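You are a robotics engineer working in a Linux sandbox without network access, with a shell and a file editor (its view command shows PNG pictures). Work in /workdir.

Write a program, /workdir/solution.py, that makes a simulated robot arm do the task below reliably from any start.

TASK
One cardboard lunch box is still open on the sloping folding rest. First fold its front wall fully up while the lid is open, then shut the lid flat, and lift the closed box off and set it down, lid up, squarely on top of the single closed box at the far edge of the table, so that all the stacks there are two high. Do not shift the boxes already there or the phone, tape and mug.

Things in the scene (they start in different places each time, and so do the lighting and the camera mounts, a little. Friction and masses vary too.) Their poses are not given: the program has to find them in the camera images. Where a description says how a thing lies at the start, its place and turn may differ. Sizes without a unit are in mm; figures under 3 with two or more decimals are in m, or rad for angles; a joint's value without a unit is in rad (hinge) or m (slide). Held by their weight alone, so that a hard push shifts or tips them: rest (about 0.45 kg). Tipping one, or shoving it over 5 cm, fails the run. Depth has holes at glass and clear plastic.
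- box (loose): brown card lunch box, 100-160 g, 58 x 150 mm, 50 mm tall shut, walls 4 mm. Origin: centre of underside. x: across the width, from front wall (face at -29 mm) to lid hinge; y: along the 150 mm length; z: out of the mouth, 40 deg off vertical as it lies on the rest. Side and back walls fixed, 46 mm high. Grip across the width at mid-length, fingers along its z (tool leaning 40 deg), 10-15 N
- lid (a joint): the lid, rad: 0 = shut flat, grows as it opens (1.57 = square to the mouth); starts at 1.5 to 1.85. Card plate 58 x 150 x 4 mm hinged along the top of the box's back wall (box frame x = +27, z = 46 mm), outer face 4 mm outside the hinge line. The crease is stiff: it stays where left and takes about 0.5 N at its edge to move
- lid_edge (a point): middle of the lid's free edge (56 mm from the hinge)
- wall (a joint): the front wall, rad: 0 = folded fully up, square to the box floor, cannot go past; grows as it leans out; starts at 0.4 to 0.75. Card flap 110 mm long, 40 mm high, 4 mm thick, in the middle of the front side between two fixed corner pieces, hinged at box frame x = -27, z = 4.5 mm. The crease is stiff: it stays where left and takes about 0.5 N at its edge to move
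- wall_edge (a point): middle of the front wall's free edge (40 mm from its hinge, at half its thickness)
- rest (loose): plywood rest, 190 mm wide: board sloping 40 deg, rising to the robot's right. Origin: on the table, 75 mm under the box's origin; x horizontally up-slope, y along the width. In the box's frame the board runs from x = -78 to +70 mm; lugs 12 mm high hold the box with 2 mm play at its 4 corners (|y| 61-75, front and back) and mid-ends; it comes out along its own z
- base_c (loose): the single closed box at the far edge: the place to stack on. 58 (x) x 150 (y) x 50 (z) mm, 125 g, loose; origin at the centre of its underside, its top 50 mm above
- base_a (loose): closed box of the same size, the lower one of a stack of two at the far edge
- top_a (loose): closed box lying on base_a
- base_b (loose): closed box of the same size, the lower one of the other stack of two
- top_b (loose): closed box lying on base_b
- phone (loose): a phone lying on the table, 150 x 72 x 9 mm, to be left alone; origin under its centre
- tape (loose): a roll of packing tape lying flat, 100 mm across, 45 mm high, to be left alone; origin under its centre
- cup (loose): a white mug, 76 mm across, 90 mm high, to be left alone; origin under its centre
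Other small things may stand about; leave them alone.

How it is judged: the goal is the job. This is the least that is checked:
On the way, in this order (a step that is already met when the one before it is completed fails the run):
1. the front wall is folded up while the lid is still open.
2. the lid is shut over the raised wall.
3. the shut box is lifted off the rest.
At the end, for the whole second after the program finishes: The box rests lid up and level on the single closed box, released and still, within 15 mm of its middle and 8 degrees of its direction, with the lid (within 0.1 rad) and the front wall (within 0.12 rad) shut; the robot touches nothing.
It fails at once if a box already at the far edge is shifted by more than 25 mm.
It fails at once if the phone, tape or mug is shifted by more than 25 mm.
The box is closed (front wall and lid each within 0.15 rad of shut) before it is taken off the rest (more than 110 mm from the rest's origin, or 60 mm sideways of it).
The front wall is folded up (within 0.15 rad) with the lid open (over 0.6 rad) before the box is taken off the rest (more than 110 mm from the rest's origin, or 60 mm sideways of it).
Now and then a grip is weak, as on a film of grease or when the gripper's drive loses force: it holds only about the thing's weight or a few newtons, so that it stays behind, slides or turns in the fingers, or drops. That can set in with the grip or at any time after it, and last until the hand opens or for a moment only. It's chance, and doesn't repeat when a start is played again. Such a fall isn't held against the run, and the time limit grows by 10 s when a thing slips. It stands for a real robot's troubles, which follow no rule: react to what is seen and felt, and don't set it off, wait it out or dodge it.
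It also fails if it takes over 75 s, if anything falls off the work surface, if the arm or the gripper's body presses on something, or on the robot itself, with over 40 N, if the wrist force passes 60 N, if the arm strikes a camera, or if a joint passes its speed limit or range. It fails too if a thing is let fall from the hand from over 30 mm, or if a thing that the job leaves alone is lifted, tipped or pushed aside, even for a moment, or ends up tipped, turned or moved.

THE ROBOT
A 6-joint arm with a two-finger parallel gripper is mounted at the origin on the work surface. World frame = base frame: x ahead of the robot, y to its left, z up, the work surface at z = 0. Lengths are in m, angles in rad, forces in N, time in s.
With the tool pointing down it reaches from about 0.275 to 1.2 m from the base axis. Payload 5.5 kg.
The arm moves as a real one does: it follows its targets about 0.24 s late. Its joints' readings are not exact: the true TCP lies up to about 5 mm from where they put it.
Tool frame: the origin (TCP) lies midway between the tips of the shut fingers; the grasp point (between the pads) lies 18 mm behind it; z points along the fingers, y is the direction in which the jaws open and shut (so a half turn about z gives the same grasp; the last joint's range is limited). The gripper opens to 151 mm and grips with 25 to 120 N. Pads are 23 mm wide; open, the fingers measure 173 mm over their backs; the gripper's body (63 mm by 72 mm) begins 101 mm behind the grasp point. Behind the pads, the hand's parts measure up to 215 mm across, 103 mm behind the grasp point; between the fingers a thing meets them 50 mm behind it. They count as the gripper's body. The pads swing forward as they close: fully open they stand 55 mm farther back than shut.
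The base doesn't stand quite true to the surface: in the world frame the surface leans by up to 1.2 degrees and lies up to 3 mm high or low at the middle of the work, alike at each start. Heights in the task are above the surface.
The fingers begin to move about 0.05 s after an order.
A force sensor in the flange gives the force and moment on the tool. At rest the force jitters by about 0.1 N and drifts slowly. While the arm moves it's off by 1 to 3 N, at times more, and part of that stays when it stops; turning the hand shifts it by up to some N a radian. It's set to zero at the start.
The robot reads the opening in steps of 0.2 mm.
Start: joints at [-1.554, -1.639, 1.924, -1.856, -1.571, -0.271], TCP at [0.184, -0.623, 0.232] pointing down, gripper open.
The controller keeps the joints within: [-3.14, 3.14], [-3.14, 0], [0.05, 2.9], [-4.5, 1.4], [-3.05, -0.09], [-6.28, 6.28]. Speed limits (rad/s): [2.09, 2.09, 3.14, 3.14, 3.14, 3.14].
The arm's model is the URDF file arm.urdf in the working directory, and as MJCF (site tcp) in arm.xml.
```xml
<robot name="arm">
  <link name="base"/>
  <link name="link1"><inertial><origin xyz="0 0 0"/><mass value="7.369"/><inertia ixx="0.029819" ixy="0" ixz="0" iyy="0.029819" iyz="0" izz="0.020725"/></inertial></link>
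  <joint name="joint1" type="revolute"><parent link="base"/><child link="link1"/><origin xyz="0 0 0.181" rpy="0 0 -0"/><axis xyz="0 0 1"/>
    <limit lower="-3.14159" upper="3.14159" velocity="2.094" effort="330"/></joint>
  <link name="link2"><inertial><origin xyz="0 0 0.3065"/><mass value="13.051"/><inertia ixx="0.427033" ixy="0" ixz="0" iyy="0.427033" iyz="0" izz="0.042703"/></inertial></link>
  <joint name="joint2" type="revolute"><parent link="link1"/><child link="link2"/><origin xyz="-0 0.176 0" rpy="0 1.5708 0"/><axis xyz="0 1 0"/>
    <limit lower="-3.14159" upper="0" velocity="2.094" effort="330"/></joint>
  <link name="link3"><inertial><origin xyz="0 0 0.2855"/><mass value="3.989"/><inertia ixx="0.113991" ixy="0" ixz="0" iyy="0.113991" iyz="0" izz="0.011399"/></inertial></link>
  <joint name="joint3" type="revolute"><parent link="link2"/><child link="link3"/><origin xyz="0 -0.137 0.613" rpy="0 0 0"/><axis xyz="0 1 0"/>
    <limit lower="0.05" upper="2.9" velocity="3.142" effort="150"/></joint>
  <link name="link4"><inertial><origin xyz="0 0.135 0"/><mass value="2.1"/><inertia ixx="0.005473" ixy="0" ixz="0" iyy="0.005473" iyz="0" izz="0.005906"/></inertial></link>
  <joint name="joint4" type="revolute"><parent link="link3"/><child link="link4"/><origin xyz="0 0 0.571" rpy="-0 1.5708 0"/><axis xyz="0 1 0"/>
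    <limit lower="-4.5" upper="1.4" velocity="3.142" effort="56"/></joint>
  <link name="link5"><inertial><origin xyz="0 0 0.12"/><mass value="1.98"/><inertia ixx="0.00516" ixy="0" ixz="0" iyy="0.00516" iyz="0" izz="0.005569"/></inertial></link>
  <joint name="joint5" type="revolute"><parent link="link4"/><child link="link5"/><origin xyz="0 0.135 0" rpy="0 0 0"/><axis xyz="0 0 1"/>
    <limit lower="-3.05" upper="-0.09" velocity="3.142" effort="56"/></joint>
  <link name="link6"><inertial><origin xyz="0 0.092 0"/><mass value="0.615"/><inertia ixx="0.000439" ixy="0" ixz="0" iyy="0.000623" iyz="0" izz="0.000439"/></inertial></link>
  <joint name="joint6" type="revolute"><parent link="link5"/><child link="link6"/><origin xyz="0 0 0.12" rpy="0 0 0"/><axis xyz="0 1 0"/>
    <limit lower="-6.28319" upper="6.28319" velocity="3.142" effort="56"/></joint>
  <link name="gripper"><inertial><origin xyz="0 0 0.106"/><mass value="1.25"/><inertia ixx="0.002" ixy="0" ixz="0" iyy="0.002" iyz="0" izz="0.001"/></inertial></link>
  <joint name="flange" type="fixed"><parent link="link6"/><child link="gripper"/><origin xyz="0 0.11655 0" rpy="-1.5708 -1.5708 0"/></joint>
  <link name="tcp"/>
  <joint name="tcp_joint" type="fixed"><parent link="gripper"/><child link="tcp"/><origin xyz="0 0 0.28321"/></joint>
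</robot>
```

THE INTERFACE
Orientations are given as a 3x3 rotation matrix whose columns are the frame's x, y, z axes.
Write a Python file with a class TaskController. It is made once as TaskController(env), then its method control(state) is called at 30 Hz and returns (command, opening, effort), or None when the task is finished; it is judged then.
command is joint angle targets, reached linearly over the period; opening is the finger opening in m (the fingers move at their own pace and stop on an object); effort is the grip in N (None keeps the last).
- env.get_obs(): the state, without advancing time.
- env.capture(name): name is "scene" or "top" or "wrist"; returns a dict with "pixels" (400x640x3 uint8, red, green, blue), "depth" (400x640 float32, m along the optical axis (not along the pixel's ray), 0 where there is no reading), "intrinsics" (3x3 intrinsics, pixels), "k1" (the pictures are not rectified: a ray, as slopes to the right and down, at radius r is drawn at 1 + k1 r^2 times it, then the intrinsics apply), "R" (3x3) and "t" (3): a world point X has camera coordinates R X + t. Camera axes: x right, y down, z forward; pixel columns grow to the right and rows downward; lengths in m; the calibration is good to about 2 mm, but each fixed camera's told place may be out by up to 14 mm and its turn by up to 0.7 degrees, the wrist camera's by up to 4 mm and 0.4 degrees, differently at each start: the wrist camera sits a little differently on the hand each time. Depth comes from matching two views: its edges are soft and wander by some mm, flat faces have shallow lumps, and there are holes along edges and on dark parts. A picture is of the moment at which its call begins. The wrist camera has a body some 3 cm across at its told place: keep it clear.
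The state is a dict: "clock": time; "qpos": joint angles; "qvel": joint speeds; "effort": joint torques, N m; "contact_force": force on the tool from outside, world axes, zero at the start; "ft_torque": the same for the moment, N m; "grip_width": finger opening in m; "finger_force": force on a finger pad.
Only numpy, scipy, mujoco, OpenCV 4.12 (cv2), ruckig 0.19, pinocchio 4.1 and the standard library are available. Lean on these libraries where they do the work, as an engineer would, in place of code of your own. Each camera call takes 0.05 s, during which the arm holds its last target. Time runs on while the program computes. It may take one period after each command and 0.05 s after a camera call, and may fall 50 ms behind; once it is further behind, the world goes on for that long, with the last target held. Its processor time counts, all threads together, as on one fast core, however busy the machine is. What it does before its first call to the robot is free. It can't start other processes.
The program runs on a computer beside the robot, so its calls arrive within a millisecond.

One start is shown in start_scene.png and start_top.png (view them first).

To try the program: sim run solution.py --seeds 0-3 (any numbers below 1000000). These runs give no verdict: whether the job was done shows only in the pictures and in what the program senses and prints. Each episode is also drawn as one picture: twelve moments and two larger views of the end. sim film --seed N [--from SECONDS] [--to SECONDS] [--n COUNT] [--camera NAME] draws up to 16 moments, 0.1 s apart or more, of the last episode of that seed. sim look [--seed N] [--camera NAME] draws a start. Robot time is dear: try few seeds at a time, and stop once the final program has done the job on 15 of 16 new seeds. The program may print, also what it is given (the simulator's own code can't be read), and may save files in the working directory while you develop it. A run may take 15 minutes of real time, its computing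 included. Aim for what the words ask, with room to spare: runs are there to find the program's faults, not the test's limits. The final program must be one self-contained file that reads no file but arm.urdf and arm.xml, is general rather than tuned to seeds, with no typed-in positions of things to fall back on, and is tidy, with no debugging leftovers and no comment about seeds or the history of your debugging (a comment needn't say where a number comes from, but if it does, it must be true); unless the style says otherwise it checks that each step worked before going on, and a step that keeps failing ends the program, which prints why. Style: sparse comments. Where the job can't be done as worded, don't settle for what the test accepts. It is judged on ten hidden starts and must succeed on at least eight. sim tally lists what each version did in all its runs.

View /workdir/start_scene.png

View /workdir/start_top.png

```bash
cd /workdir; ls -la; cat arm.xml; sim --help; nproc; python -V
```

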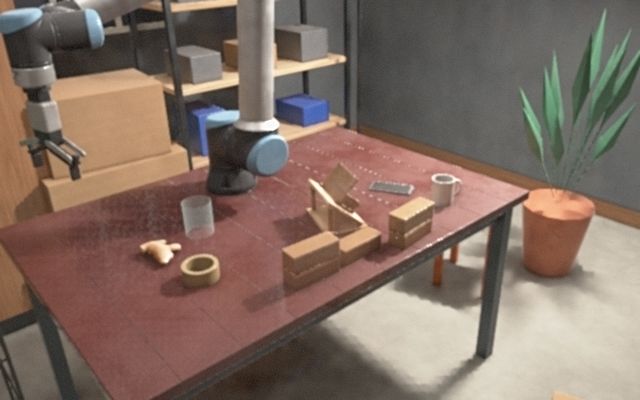

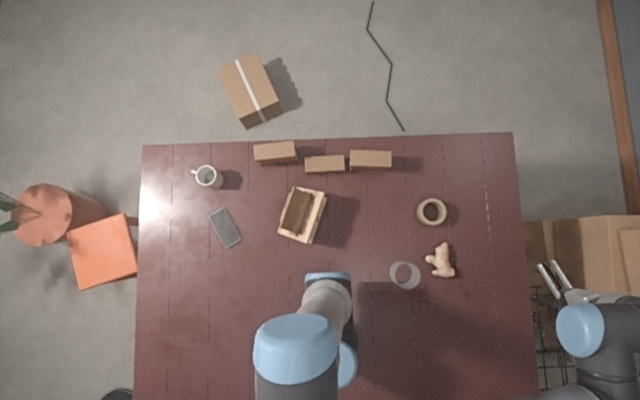

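```text
total 684
drwxr-xr-x  3 agent agent   4096 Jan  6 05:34 .
drwxr-xr-x 23 root  root    4096 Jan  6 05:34 ..
-rw-r--r--  1 agent agent   2863 Jan  1  1970 arm.urdf
-rw-r--r--  1 agent agent   1917 Jan  1  1970 arm.xml
drwxr-xr-x  2 agent agent   4096 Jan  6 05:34 pics
-rw-r--r--  1 agent agent 359357 Jan  1  1970 start_scene.png
-rw-r--r--  1 agent agent 316849 Jan  1  1970 start_top.png
<mujoco model="arm">
  <compiler angle="radian" eulerseq="XYZ"/>
  <worldbody>
    <body name="link1" pos="0 0 0.181" euler="0 0 -0">
      <joint name="joint1" axis="0 0 1" range="-3.14159 3.14159" armature="7.42"/>
      <inertial pos="0 0 0" mass="7.369" fullinertia="0.029819 0.029819 0.020725 0 0 0"/>
      <body name="link2" pos="-0 0.176 0" euler="0 1.5708 0">
        <joint name="joint2" axis="0 1 0" range="-3.14159 0" armature="7.43"/>
        <inertial pos="0 0 0.3065" mass="13.051" fullinertia="0.427033 0.427033 0.042703 0 0 0"/>
        <body name="link3" pos="0 -0.137 0.613" euler="0 0 0">
          <joint name="joint3" axis="0 1 0" range="0.05 2.9" armature="2.79"/>
          <inertial pos="0 0 0.2855" mass="3.989" fullinertia="0.113991 0.113991 0.011399 0 0 0"/>
          <body name="link4" pos="0 0 0.571" euler="-0 1.5708 0">
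            <joint name="joint4" axis="0 1 0" range="-4.5 1.4" armature="0.85"/>
            <inertial pos="0 0.135 0" mass="2.1" fullinertia="0.005473 0.005473 0.005906 0 0 0"/>
            <body name="link5" pos="0 0.135 0" euler="0 0 0">
              <joint name="joint5" axis="0 0 1" range="-3.05 -0.09" armature="0.842"/>
              <inertial pos="0 0 0.12" mass="1.98" fullinertia="0.00516 0.00516 0.005569 0 0 0"/>
              <body name="link6" pos="0 0 0.12" euler="0 0 0">
                <joint name="joint6" axis="0 1 0" range="-6.28319 6.28319" armature="0.833"/>
                <inertial pos="0 0.092 0" mass="0.615" fullinertia="0.000439 0.000623 0.000439 0 0 0"/>
                <body name="gripper" pos="0 0.11655 0" euler="-1.5708 -1.5708 0">
                  <inertial pos="0 0 0.106" mass="1.25" diaginertia="0.002 0.002 0.001"/>
                  <site name="tcp" pos="0 0 0.28321"/>
                </body>
              </body>
            </body>
          </body>
        </body>
      </body>
    </body>
  </worldbody>
</mujoco>usage: sim [-h] {run,look,film,tally} ...

positional arguments:
  {run,look,film,tally}

options:
  -h, --help            show this help message and exit
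4
Python 3.13.15
```

```bash
cd /workdir; sim run --help; sim look --help; sim film --help; cat arm.urdf | tail -8; mkdir -p dev; cat > dev/p0.py <<'E'
import numpy as np, pickle, time
class TaskController:
    def __init__(s, env):
        s.env=env
        d={n:env.capture(n) for n in ("scene","top","wrist")}
        d['obs']=env.get_obs()
        pickle.dump(d,open('/workdir/dev/p0_%d.pkl'%(time.time()*1000),'wb'))
        print(d['obs'])
        for n in ("scene","top","wrist"):
            print(n,{k:v for k,v in d[n].items() if k not in('pixels','depth')})
    def control(s,st): return None
E
sim run dev/p0.py --seeds 0-3; ls dev pics
```

```text
usage: sim run [-h] [--seeds SEEDS] [--film] program

positional arguments:
  program

options:
  -h, --help     show this help message and exit
  --seeds SEEDS
  --film
usage: sim look [-h] [--seed SEED] [--camera CAMERA]

options:
  -h, --help       show this help message and exit
  --seed SEED
  --camera CAMERA
usage: sim film [-h] [--seed SEED] [--from START] [--to STOP] [--n N]
                [--camera CAMERA]

options:
  -h, --help       show this help message and exit
  --seed SEED
  --from START
  --to STOP
  --n N
  --camera CAMERA
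  <link name="link6"><inertial><origin xyz="0 0.092 0"/><mass value="0.615"/><inertia ixx="0.000439" ixy="0" ixz="0" iyy="0.000623" iyz="0" izz="0.000439"/></inertial></link>
  <joint name="joint6" type="revolute"><parent link="link5"/><child link="link6"/><origin xyz="0 0 0.12" rpy="0 0 0"/><axis xyz="0 1 0"/>
    <limit lower="-6.28319" upper="6.28319" velocity="3.142" effort="56"/></joint>
  <link name="gripper"><inertial><origin xyz="0 0 0.106"/><mass value="1.25"/><inertia ixx="0.002" ixy="0" ixz="0" iyy="0.002" iyz="0" izz="0.001"/></inertial></link>
  <joint name="flange" type="fixed"><parent link="link6"/><child link="gripper"/><origin xyz="0 0.11655 0" rpy="-1.5708 -1.5708 0"/></joint>
  <link name="tcp"/>
  <joint name="tcp_joint" type="fixed"><parent link="gripper"/><child link="tcp"/><origin xyz="0 0 0.28321"/></joint>
</robot>seed 0: ran (1.45 s)
  peaks (forces smoothed over 0.04 s; joint_speed as a share of its limit): {'wrist_N': 0.03, 'joint_speed': 0.0}
  printed:
    {'clock': 0.15, 'qpos': array([-1.55400142, -1.63870001,  1.92420226, -1.85629846, -1.57080157,
           -0.27099595]), 'qvel': array([ 0.00021287, -0.00052955, -0.00139654,  0.00075975,  0.00013307,
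           -0.00017549]), 'effort': array([ 8.35169728e-01, -4.08263008e+01, -4.71542663e+01, -4.49381151e+00,
           -4.41070554e-03, -4.51944998e-02]), 'contact_force': array([-0.03948232,  0.14914923, -0.1041922 ]), 'ft_torque': array([ 0.0074522 , -0.00356851, -0.00283504]), 'finger_force': 0.0, 'grip_width': 0.150752}
    scene {'intrinsics': array([[549.19634821,   0.        , 320.67720533],
           [  0.        , 549.19634821, 198.73512232],
           [  0.        ,   0.        ,   1.        ]]), 'k1': 0.023305002695150446, 'R': array([[ 0.66019786,  0.75103255, -0.00942851],
           [ 0.32697828, -0.29868726, -0.89658861],
           [-0.6761834 ,  0.58884296, -0.44276402]]), 't': array([-0.35233209, -0.0416153 ,  2.03885032])}
    top {'intrinsics': array([[329.92493192,   0.        , 319.52520088],
           [  0.        , 329.92493192, 199.87560346],
           [  0.        ,   0.        ,   1.        ]]), 'k1': -0.0057155828182584, 'R': array([[-0.01295919, -0.99983986,  0.01234123],
           [-0.99291085,  0.01140902, -0.11831263],
           [ 0.11815288, -0.01378698, -0.9928997 ]]), 't': array([0.00219388, 0.54505382, 1.20605596])}
    wrist {'intrinsics': array([[400.28614689,   0.        , 316.99368814],
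           [  0.        , 400.28614689, 201.17068951],
           [  0.        ,   0.        ,   1.        ]]), 'k1': -0.0594630012366899, 'R': array([[-9.58654581e-01, -2.84571594e-01, -6.34037411e-04],
           [-2.65481882e-01,  8.93539098e-01,  3.62087352e-01],
           [-1.02473237e-01,  3.47285024e-01, -9.32143952e-01]]), 't': array([0.01442899, 0.53291434, 0.69515178])}
seed 1: ran (1.45 s)
  peaks (forces smoothed over 0.04 s; joint_speed as a share of its limit): {'wrist_N': 0.03, 'joint_speed': 0.0}
  printed:
    {'clock': 0.15, 'qpos': array([-1.55400037, -1.63869957,  1.92419958, -1.85629795, -1.57080488,
           -0.27100017]), 'qvel': array([-0.00058415, -0.00068153, -0.00070568, -0.00027847, -0.00088047,
            0.00066085]), 'effort': array([ 6.47771077e-01, -4.09233694e+01, -4.70480741e+01, -4.48842464e+00,
            3.33578805e-02,  8.35100980e-02]), 'contact_force': array([ 0.1491872 , -0.03081369,  0.02225536]), 'ft_torque': array([-0.00250209,  0.0023926 , -0.0029055 ]), 'finger_force': 0.0, 'grip_width': 0.150752}
    scene {'intrinsics': array([[549.19634821,   0.        , 320.67720533],
           [  0.        , 549.19634821, 198.73512232],
           [  0.        ,   0.        ,   1.        ]]), 'k1': 0.023305002695150446, 'R': array([[ 0.66458873,  0.74720709, -0.00184016],
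           [ 0.3181728 , -0.28521914, -0.90411067],
           [-0.67608275,  0.60027628, -0.4272944 ]]), 't': array([-0.35898858, -0.05697783,  2.03231019])}
    top {'intrinsics': array([[329.92493192,   0.        , 319.52520088],
           [  0.        , 329.92493192, 199.87560346],
           [  0.        ,   0.        ,   1.        ]]), 'k1': -0.0057155828182584, 'R': array([[-0.01976195, -0.99980195,  0.00235034],
           [-0.99158851,  0.01929874, -0.1279835 ],
           [ 0.1279128 , -0.00485977, -0.99177351]]), 't': array([0.03069125, 0.53121263, 1.21885388])}
    wrist {'intrinsics': array([[400.28614689,   0.        , 316.99368814],
           [  0.        , 400.28614689, 201.17068951],
           [  0.        ,   0.        ,   1.        ]]), 'k1': -0.0594630012366899, 'R': array([[-9.58654581e-01, -2.84571594e-01, -6.34037411e-04],
           [-2.65481882e-01,  8.93539098e-01,  3.62087352e-01],
           [-1.02473237e-01,  3.47285024e-01, -9.32143952e-01]]), 't': array([0.01443015, 0.53291391, 0.69515393])}
seed 2: ran (1.45 s)
  peaks (forces smoothed over 0.04 s; joint_speed as a share of its limit): {'wrist_N': 0.03, 'joint_speed': 0.0}
  printed:
    {'clock': 0.15, 'qpos': array([-1.55399906, -1.63869663,  1.9242003 , -1.85630006, -1.57080162,
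           -0.27099838]), 'qvel': array([-7.19810513e-04, -3.13885225e-04,  7.55739648e-05,  5.31016684e-04,
            5.64027986e-04, -1.09168243e-04]), 'effort': array([ 6.61724009e-01, -4.09929510e+01, -4.71144870e+01, -4.55897436e+00,
           -1.56566582e-02, -9.38948573e-02]), 'contact_force': array([-0.11347566,  0.03414126,  0.08662657]), 'ft_torque': array([ 0.00089857,  0.0009458 , -0.00440102]), 'finger_force': 0.0, 'grip_width': 0.150752}
    scene {'intrinsics': array([[549.19634821,   0.        , 320.67720533],
           [  0.        , 549.19634821, 198.73512232],
           [  0.        ,   0.        ,   1.        ]]), 'k1': 0.023305002695150446, 'R': array([[ 0.65658466,  0.7536013 , -0.03133149],
           [ 0.31554983, -0.31218218, -0.89608626],
           [-0.68507291,  0.57846984, -0.4427728 ]]), 't': array([-0.34602949, -0.05775149,  2.03772158])}
    top {'intrinsics': array([[329.92493192,   0.        , 319.52520088],
           [  0.        , 329.92493192, 199.87560346],
           [  0.        ,   0.        ,   1.        ]]), 'k1': -0.0057155828182584, 'R': array([[ 0.01345506, -0.99927812,  0.03552758],
           [-0.99185808, -0.01783816, -0.12609264],
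           [ 0.12663536, -0.03354173, -0.99138208]]), 't': array([-0.01149057,  0.55028358,  1.23150561])}
    wrist {'intrinsics': array([[400.28614689,   0.        , 316.99368814],
           [  0.        , 400.28614689, 201.17068951],
           [  0.        ,   0.        ,   1.        ]]), 'k1': -0.0594630012366899, 'R': array([[-9.58654581e-01, -2.84571594e-01, -6.34037411e-04],
           [-2.65481882e-01,  8.93539098e-01,  3.62087352e-01],
           [-1.02473237e-01,  3.47285024e-01, -9.32143952e-01]]), 't': array([0.01442761, 0.53290935, 0.69515727])}
seed 3: ran (1.45 s)
  peaks (forces smoothed over 0.04 s; joint_speed as a share of its limit): {'wrist_N': 0.03, 'joint_speed': 0.0}
  printed:
    {'clock': 0.15, 'qpos': array([-1.55399988, -1.6386967 ,  1.92420092, -1.85629964, -1.57079983,
           -0.27100235]), 'qvel': array([-0.00066965,  0.00040278, -0.00013922,  0.0006223 ,  0.0009034 ,
           -0.00050435]), 'effort': array([ 6.60049114e-01, -4.09484318e+01, -4.70969630e+01, -4.59563516e+00,
            2.49811273e-02,  2.98582577e-02]), 'contact_force': array([ 0.06679193, -0.08471519, -0.17844886]), 'ft_torque': array([-0.00286933, -0.00928221,  0.00237225]), 'finger_force': 0.0, 'grip_width': 0.150752}
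    scene {'intrinsics': array([[549.19634821,   0.        , 320.67720533],
           [  0.        , 549.19634821, 198.73512232],
           [  0.        ,   0.        ,   1.        ]]), 'k1': 0.023305002695150446, 'R': array([[ 0.65338909,  0.75675647, -0.02005863],
           [ 0.32971819, -0.30833271, -0.89230984],
           [-0.68144598,  0.57641182, -0.4509776 ]]), 't': array([-0.33815901, -0.08360669,  2.04673023])}
    top {'intrinsics': array([[329.92493192,   0.        , 319.52520088],
           [  0.        , 329.92493192, 199.87560346],
           [  0.        ,   0.        ,   1.        ]]), 'k1': -0.0057155828182584, 'R': array([[ 0.02363356, -0.99969313,  0.00742243],
           [-0.99539293, -0.02422069, -0.09277004],
           [ 0.09292135, -0.00519575, -0.9956599 ]]), 't': array([0.00424729, 0.52048296, 1.24714543])}
    wrist {'intrinsics': array([[400.28614689,   0.        , 316.99368814],
           [  0.        , 400.28614689, 201.17068951],
           [  0.        ,   0.        ,   1.        ]]), 'k1': -0.0594630012366899, 'R': array([[-9.58654581e-01, -2.84571594e-01, -6.34037411e-04],
           [-2.65481882e-01,  8.93539098e-01,  3.62087352e-01],
           [-1.02473237e-01,  3.47285024e-01, -9.32143952e-01]]), 't': array([0.01442834, 0.53291318, 0.69515261])}
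4 run
dev:
p0.py
p0_1799213681147.pkl
p0_1799213681250.pkl
p0_1799213681262.pkl
p0_1799213681295.pkl

pics:
```

```bash
cd /workdir; cat > dev/v0.py <<'E'
import numpy as np,pickle,glob,cv2,mujoco
np.set_printoptions(precision=4,suppress=True)
def cloud(c):
    K=c['intrinsics'];v,u=np.mgrid[:400,:640]
    x=(u-K[0,2])/K[0,0];y=(v-K[1,2])/K[1,1];a,b=x.copy(),y.copy()
    for _ in range(6):
        f=1+c['k1']*(a*a+b*b);a=x/f;b=y/f
    d=c['depth'];return (np.dstack([a*d,b*d,d])-c['t'])@c['R']
if __name__=='__main__':
  rows=[]
  for f in sorted(glob.glob('dev/p0_*.pkl')):
    d=pickle.load(open(f,'rb'));P=cloud(d['top'])
    h=cv2.applyColorMap(np.clip((P[...,2]+.02)/.22*255,0,255).astype('u1'),cv2.COLORMAP_TURBO);h[d['top']['depth']==0]=0
    cr=lambda i:cv2.resize(i[110:310,150:490],None,fx=2,fy=2,interpolation=0)
    rows.append(np.hstack([cr(d['top']['pixels'][...,::-1]),cr(h),d['scene']['pixels'][...,::-1]]))
  cv2.imwrite('dev/a.png',np.vstack(rows));cv2.imwrite('dev/b.png',d['wrist']['pixels'][...,::-1])
  m=mujoco.MjModel.from_xml_path('arm.xml');D=mujoco.MjData(m);D.qpos[:]=d['obs']['qpos'];mujoco.mj_kinematics(m,D)
  R=D.site_xmat[0].reshape(3,3);p=D.site_xpos[0];w=d['wrist']
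  print(R,p);print(R.T@w['R'].T,R.T@(-w['R'].T@w['t']-p))
  for n in('top','scene'):print(-d[n]['R'].T@d[n]['t'])
E
python dev/v0.py
```

View /workdir/dev/a.png

View /workdir/dev/b.png

```text
[[ 0.2838 -0.9589 -0.    ]
 [-0.9589 -0.2838  0.    ]
 [-0.      0.     -1.    ]] [ 0.1845 -0.6233  0.232 ]
[[ 0.0008 -0.9321 -0.3621]
 [ 1.      0.0009 -0.0003]
 [ 0.0006 -0.3621  0.9321]] [ 0.0984 -0.0147 -0.223 ]
[0.3714 0.0264 1.2767]
[ 1.6307 -0.968   0.8162]
```

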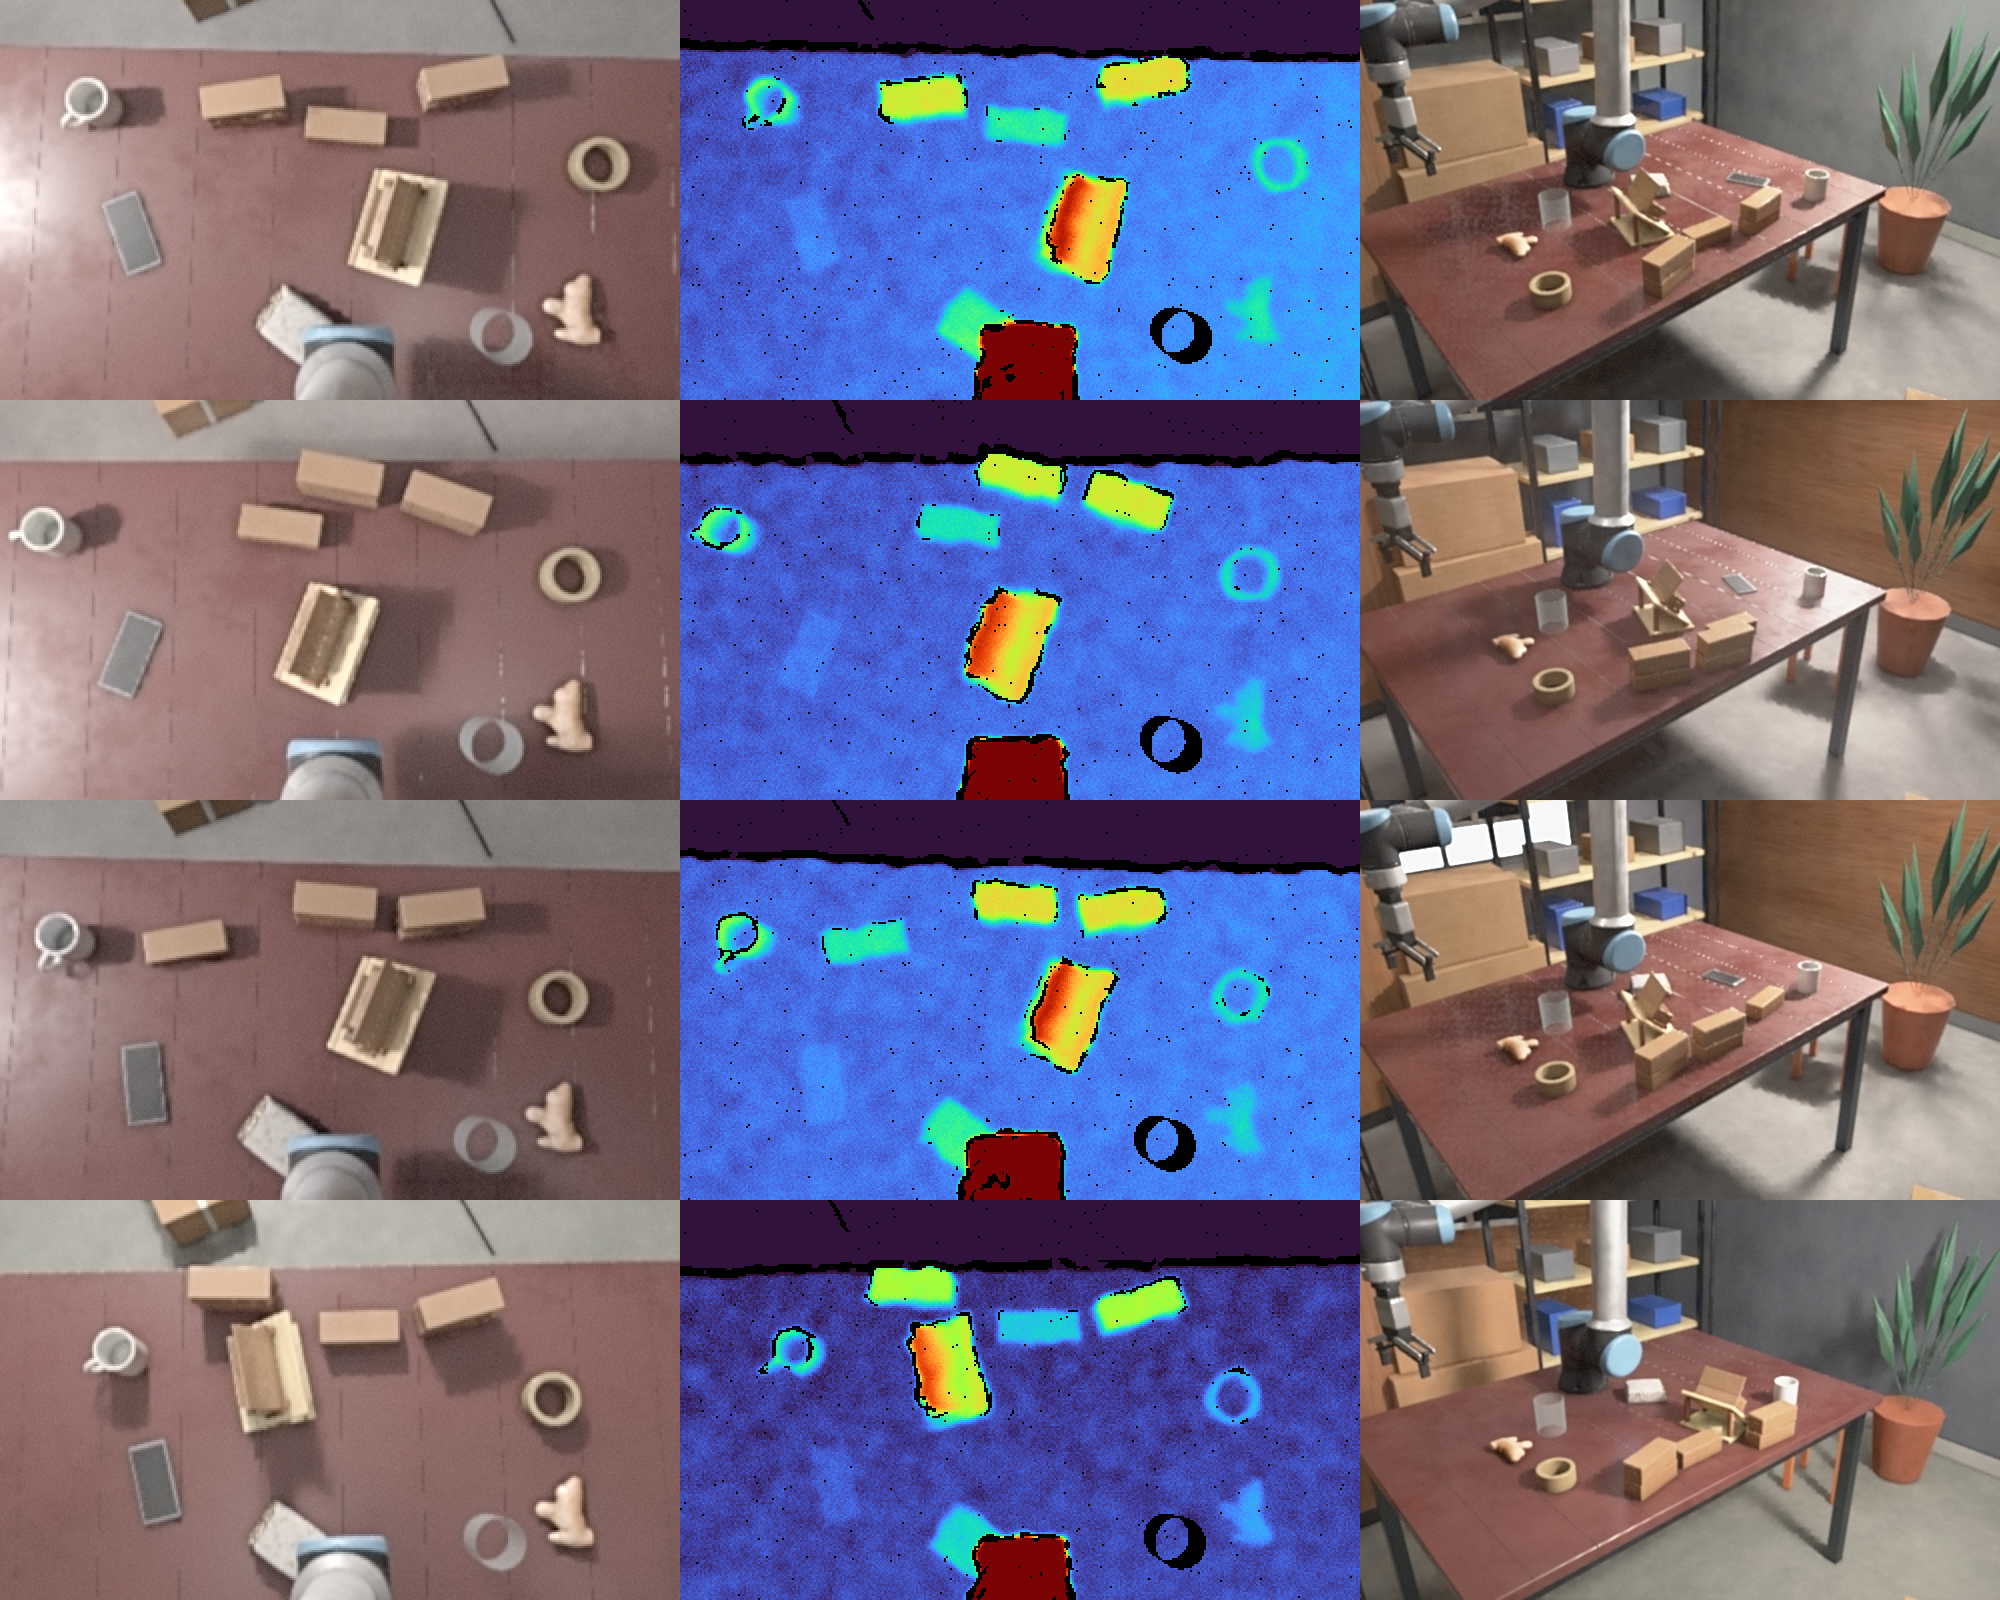

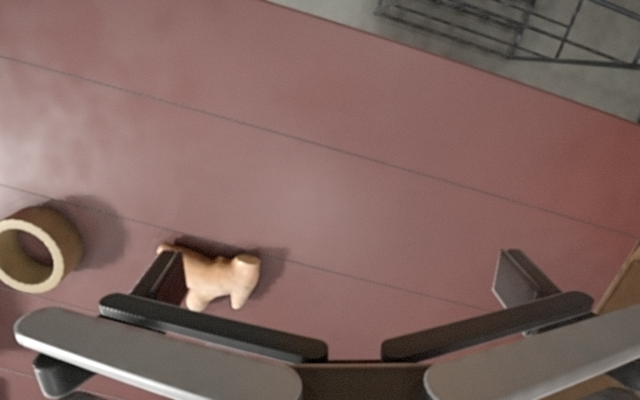

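```bash
cd /workdir; cat > dev/base.py <<'E'
import cv2
import mujoco
import numpy as np
from ruckig import InputParameter, Ruckig, Trajectory
from scipy import ndimage
from scipy.optimize import least_squares
from scipy.spatial.transform import Rotation

cv2.setNumThreads(1)
DT = 1 / 30
SLOPE = np.radians(40)
Q_LOW = np.array([-3.14, -3.14, 0.05, -4.5, -3.05, -6.28])
Q_HIGH = np.array([3.14, 0, 2.9, 1.4, -0.09, 6.28])
Q_SPEED = np.array([2.09, 2.09, 3.14, 3.14, 3.14, 3.14])

def pose(R=np.eye(3), p=(0, 0, 0)):
    T = np.eye(4); T[:3, :3], T[:3, 3] = R, p
    return T
def rot(axis, a):
    return Rotation.from_euler(axis, a).as_matrix()
def apply(T, P):
    return np.asarray(P) @ T[:3, :3].T + T[:3, 3]
inv=np.linalg.inv
class Arm:
    def __init__(self):
        self.m = mujoco.MjModel.from_xml_path("/workdir/arm.xml"); self.d = mujoco.MjData(self.m)
    def fk(self, q):
        self.d.qpos[:] = q
        mujoco.mj_kinematics(self.m, self.d)
        return pose(self.d.site_xmat[0].reshape(3, 3), self.d.site_xpos[0])
    def ik(self, T, q):
        q = np.array(q); J = np.zeros((6, 6))
        for _ in range(100):
            F = self.fk(q)
            e = np.r_[T[:3, 3] - F[:3, 3], Rotation.from_matrix(T[:3, :3] @ F[:3, :3].T).as_rotvec()]
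            if np.abs(e).max() < 1e-5: return q
            mujoco.mj_comPos(self.m, self.d)
            mujoco.mj_jacSite(self.m, self.d, J[:3], J[3:], 0)
            s = np.linalg.solve(J.T @ J + 1e-5 * np.eye(6), J.T @ e)
            q += s * min(1, 0.3 / np.abs(s).max())
        raise RuntimeError("ik")
def cloud(c):
    K=c['intrinsics'];v,u=np.mgrid[:400,:640]
    x=(u-K[0,2])/K[0,0];y=(v-K[1,2])/K[1,1];a,b=x.copy(),y.copy()
    for _ in range(6):
        f=1+c['k1']*(a*a+b*b);a=x/f;b=y/f
    d=c['depth'];return (np.dstack([a*d,b*d,d])-c['t'])@c['R']
def coarse(c):
    P=cloud(c); ok=(c['depth']>0)&(np.abs(P[...,2])<.05)&(P[...,0]>.15)
    S=P[ok][::7]; A=np.c_[S[:,:2],np.ones(len(S))]; k=np.ones(len(S),bool)
    for t in (.02,.01,.006,.006):
        w=np.linalg.lstsq(A[k],S[k,2],rcond=None)[0]; k=np.abs(A@w-S[:,2])<t
    h=P[...,2]-P[...,:2]@w[:2]-w[2]; h[c['depth']==0]=-1
    lab,n=ndimage.label((h>.135)); best=None
    for i in range(1,n+1):
        m=lab==i
        if m.sum()>100 and h[m].max()<.21:
            Q=P[m][:,:2]; u=np.linalg.svd(Q-Q.mean(0),full_matrices=False)[2][1]
            if u[1]>0:u=-u
            best=(Q.mean(0)+.03*u,np.arctan2(u[1],u[0]))
    m=ndimage.binary_opening(ndimage.binary_closing(np.abs(h-.05)<.014),iterations=3); lab,n=ndimage.label(m); bs=[]
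    for i in range(1,n+1):
        Q=P[(lab==i)&(h>0)][:,:2].astype('f4'); (x,y),(a,b),an=cv2.minAreaRect(Q)
        if a>b:a,b,an=b,a,an+90
        bs.append((abs(a-.058)+abs(b-.15),x,y,np.radians((an+90)%180-90)))
    return w,best,min(bs)
E
cat dev/base.py > dev/p1.py; cat >> dev/p1.py <<'E'
import pickle,time
class TaskController:
    def __init__(s, env):
        s.env=env; s.arm=Arm(); s.g=s.run(); s.open=.15; s.log=[]
    def control(s,st):
        s.st=st
        try: next(s.g)
        except StopIteration: return None
        return s.q,s.open,25
    def jm(s,T):
        q=s.arm.ik(T,s.q); i=InputParameter(6); i.current_position=s.q;i.target_position=q
        i.max_velocity=Q_SPEED*.6;i.max_acceleration=[3]*6;i.max_jerk=[15]*6
        tr=Trajectory(6);Ruckig(6).calculate(i,tr)
        for t in np.arange(DT,tr.duration+DT,DT):
            s.q=np.array(tr.at_time(min(t,tr.duration))[0]); yield
        for _ in range(18): yield
    def snap(s):
        c=s.env.capture('wrist');c['obs']=s.st;c['T']=s.arm.fk(s.st['qpos']);s.log.append(c);print(s.st['clock'],s.q.round(2),s.st['contact_force'].round(2),s.st['grip_width'],(s.q-s.st['qpos']).round(4))
    def run(s):
        s.q=s.st['qpos'].copy(); top=s.env.capture('top')
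        w,(c,yaw),b=coarse(top); print(w,c,yaw,b)
        B=pose(rot('z',yaw)@rot('y',-SLOPE),[*c,.075])
        down=np.array([[0,1,0],[1,0,0],[0,0,-1.]])
        s.open=0
        yield from s.jm(pose(s.arm.fk(s.q)[:3,:3],s.arm.fk(s.q)[:3,3]+[0,0,.1]))
        Rb=rot('z',b[3])@down
        s.q0=s.q.copy()
        yield from s.jm(pose(rot('z',.8)@s.arm.fk(s.q)[:3,:3],[.55,-.3,.33]))
        yield from s.jm(pose(Rb,[b[1],b[2],.22])); s.snap()
        s.open=.09
        yield from s.jm(pose(Rb,[b[1],b[2],.26])); s.snap()
        s.open=0
        yield from s.jm(B@pose(down,[0,0,.2])); s.snap()
        yield from s.jm(B@pose(down,[-.07,0,.12])); s.snap()
        s.open=.09
        yield from s.jm(B@pose(rot('y',-.4)@down,[-.07,0.02,.15])); s.snap()
        s.open=.15
        yield from s.jm(B@pose(rot('y',.5)@down,[.05,0.02,.18])); s.snap()
        pickle.dump(dict(log=s.log,B=B,b=b,w=w,top=top),open('/workdir/dev/p1_%d.pkl'%(c[0]*1000),'wb'))
E
sim run dev/p1.py --seeds 0,3 || sim run dev/p1.py --seeds 0-1; ls dev pics
```

```text
seed 0: ran (15.68 s)
  peaks (forces smoothed over 0.04 s; joint_speed as a share of its limit): {'wrist_N': 3.05, 'joint_speed': 0.59}
  printed:
    [-0.01117478 -0.00861343  0.01237966] [0.42897067 0.02144476] -1.9456330591397728 (0.008845254600048057, 0.651063084602356, 0.10720208287239075, np.float64(-0.13585969827179278))
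    5.3833 [-0.1  -1.62  1.92 -1.88 -1.57 -1.54] [ -5.84 -13.87   0.33] -0.0 [ 0.0004  0.0001  0.0001 -0.0002 -0.     -0.0006]
    6.6 [-0.1  -1.63  1.87 -1.81 -1.57 -1.54] [ -5.76 -13.68  -0.37] 0.090048 [-0.     -0.0001 -0.0002  0.0003 -0.      0.    ]
    9.35 [ 0.33 -1.53  1.89 -1.43 -2.08  0.84] [-6.73 -3.25 -2.16] -0.0 [ 0.0003  0.0001  0.      0.0003 -0.0004  0.0007]
    10.7667 [ 0.33 -1.45  2.01 -1.63 -2.08  0.84] [-7.21 -2.45 -1.36] -0.0 [ 0.      0.0002  0.0003 -0.0005  0.      0.    ]
    12.4167 [ 0.43 -1.17  1.77 -1.21 -2.23  1.16] [-8.39 -3.81 -3.38] 0.090048 [ 0.0002  0.0004 -0.0004  0.0005 -0.0003  0.0004]
    14.3333 [-0.03 -1.86  2.08 -1.72 -1.76  0.35] [-7.08 -1.23 -1.04] 0.15008 [-0.0005 -0.0006  0.0004 -0.0005  0.0005 -0.0007]
seed 3: ran (15.95 s)
  peaks (forces smoothed over 0.04 s; joint_speed as a share of its limit): {'wrist_N': 3.05, 'joint_speed': 0.59}
  printed:
    [-0.01169356 -0.01821928  0.01815548] [ 0.43776587 -0.09379618] -1.8273959877715473 (0.005940053433179847, 0.6239835023880005, 0.009972803294658661, np.float64(-0.01463127387084083))
    5.5167 [-0.27 -1.68  1.98 -1.87 -1.57 -1.82] [-2.25 -1.81 -0.51] -0.0 [ 0.0004  0.      0.0002 -0.0002 -0.     -0.0006]
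    6.7333 [-0.27 -1.7   1.93 -1.8  -1.57 -1.82] [-2.07 -1.6  -0.41] 0.090048 [ 0.     -0.0001 -0.0002  0.0003 -0.     -0.    ]
    9.4833 [ 0.19 -1.67  2.06 -1.61 -2.19  0.56] [-1.93 -0.33 -1.22] -0.0 [ 0.0003  0.      0.0001  0.0002 -0.0004  0.0007]
    10.9333 [ 0.19 -1.57  2.18 -1.83 -2.19  0.56] [-1.36 -0.24 -1.02] -0.0 [ 0.      0.0002  0.0003 -0.0004  0.      0.    ]
    12.5833 [ 0.34 -1.31  1.99 -1.42 -2.4   0.98] [-2.04 -0.72 -2.23] 0.090048 [ 0.0002  0.0004 -0.0003  0.0005 -0.0003  0.0005]
    14.6 [-0.25 -1.92  2.13 -1.78 -1.77  0.01] [-2.3   0.12 -1.6 ] 0.15008 [-0.0005 -0.0005  0.0002 -0.0004  0.0006 -0.0007]
seed 0 drawn, picture: /workdir/pics/film_6_0.png
seed 3 drawn, picture: /workdir/pics/film_6_3.png
2 run
dev:
a.png
b.png
base.py
p0.py
p0_1799213681147.pkl
p0_1799213681250.pkl
p0_1799213681262.pkl
p0_1799213681295.pkl
p1.py
p1_428.pkl
p1_437.pkl
v0.py

pics:
film_6_0.png
film_6_3.png
```

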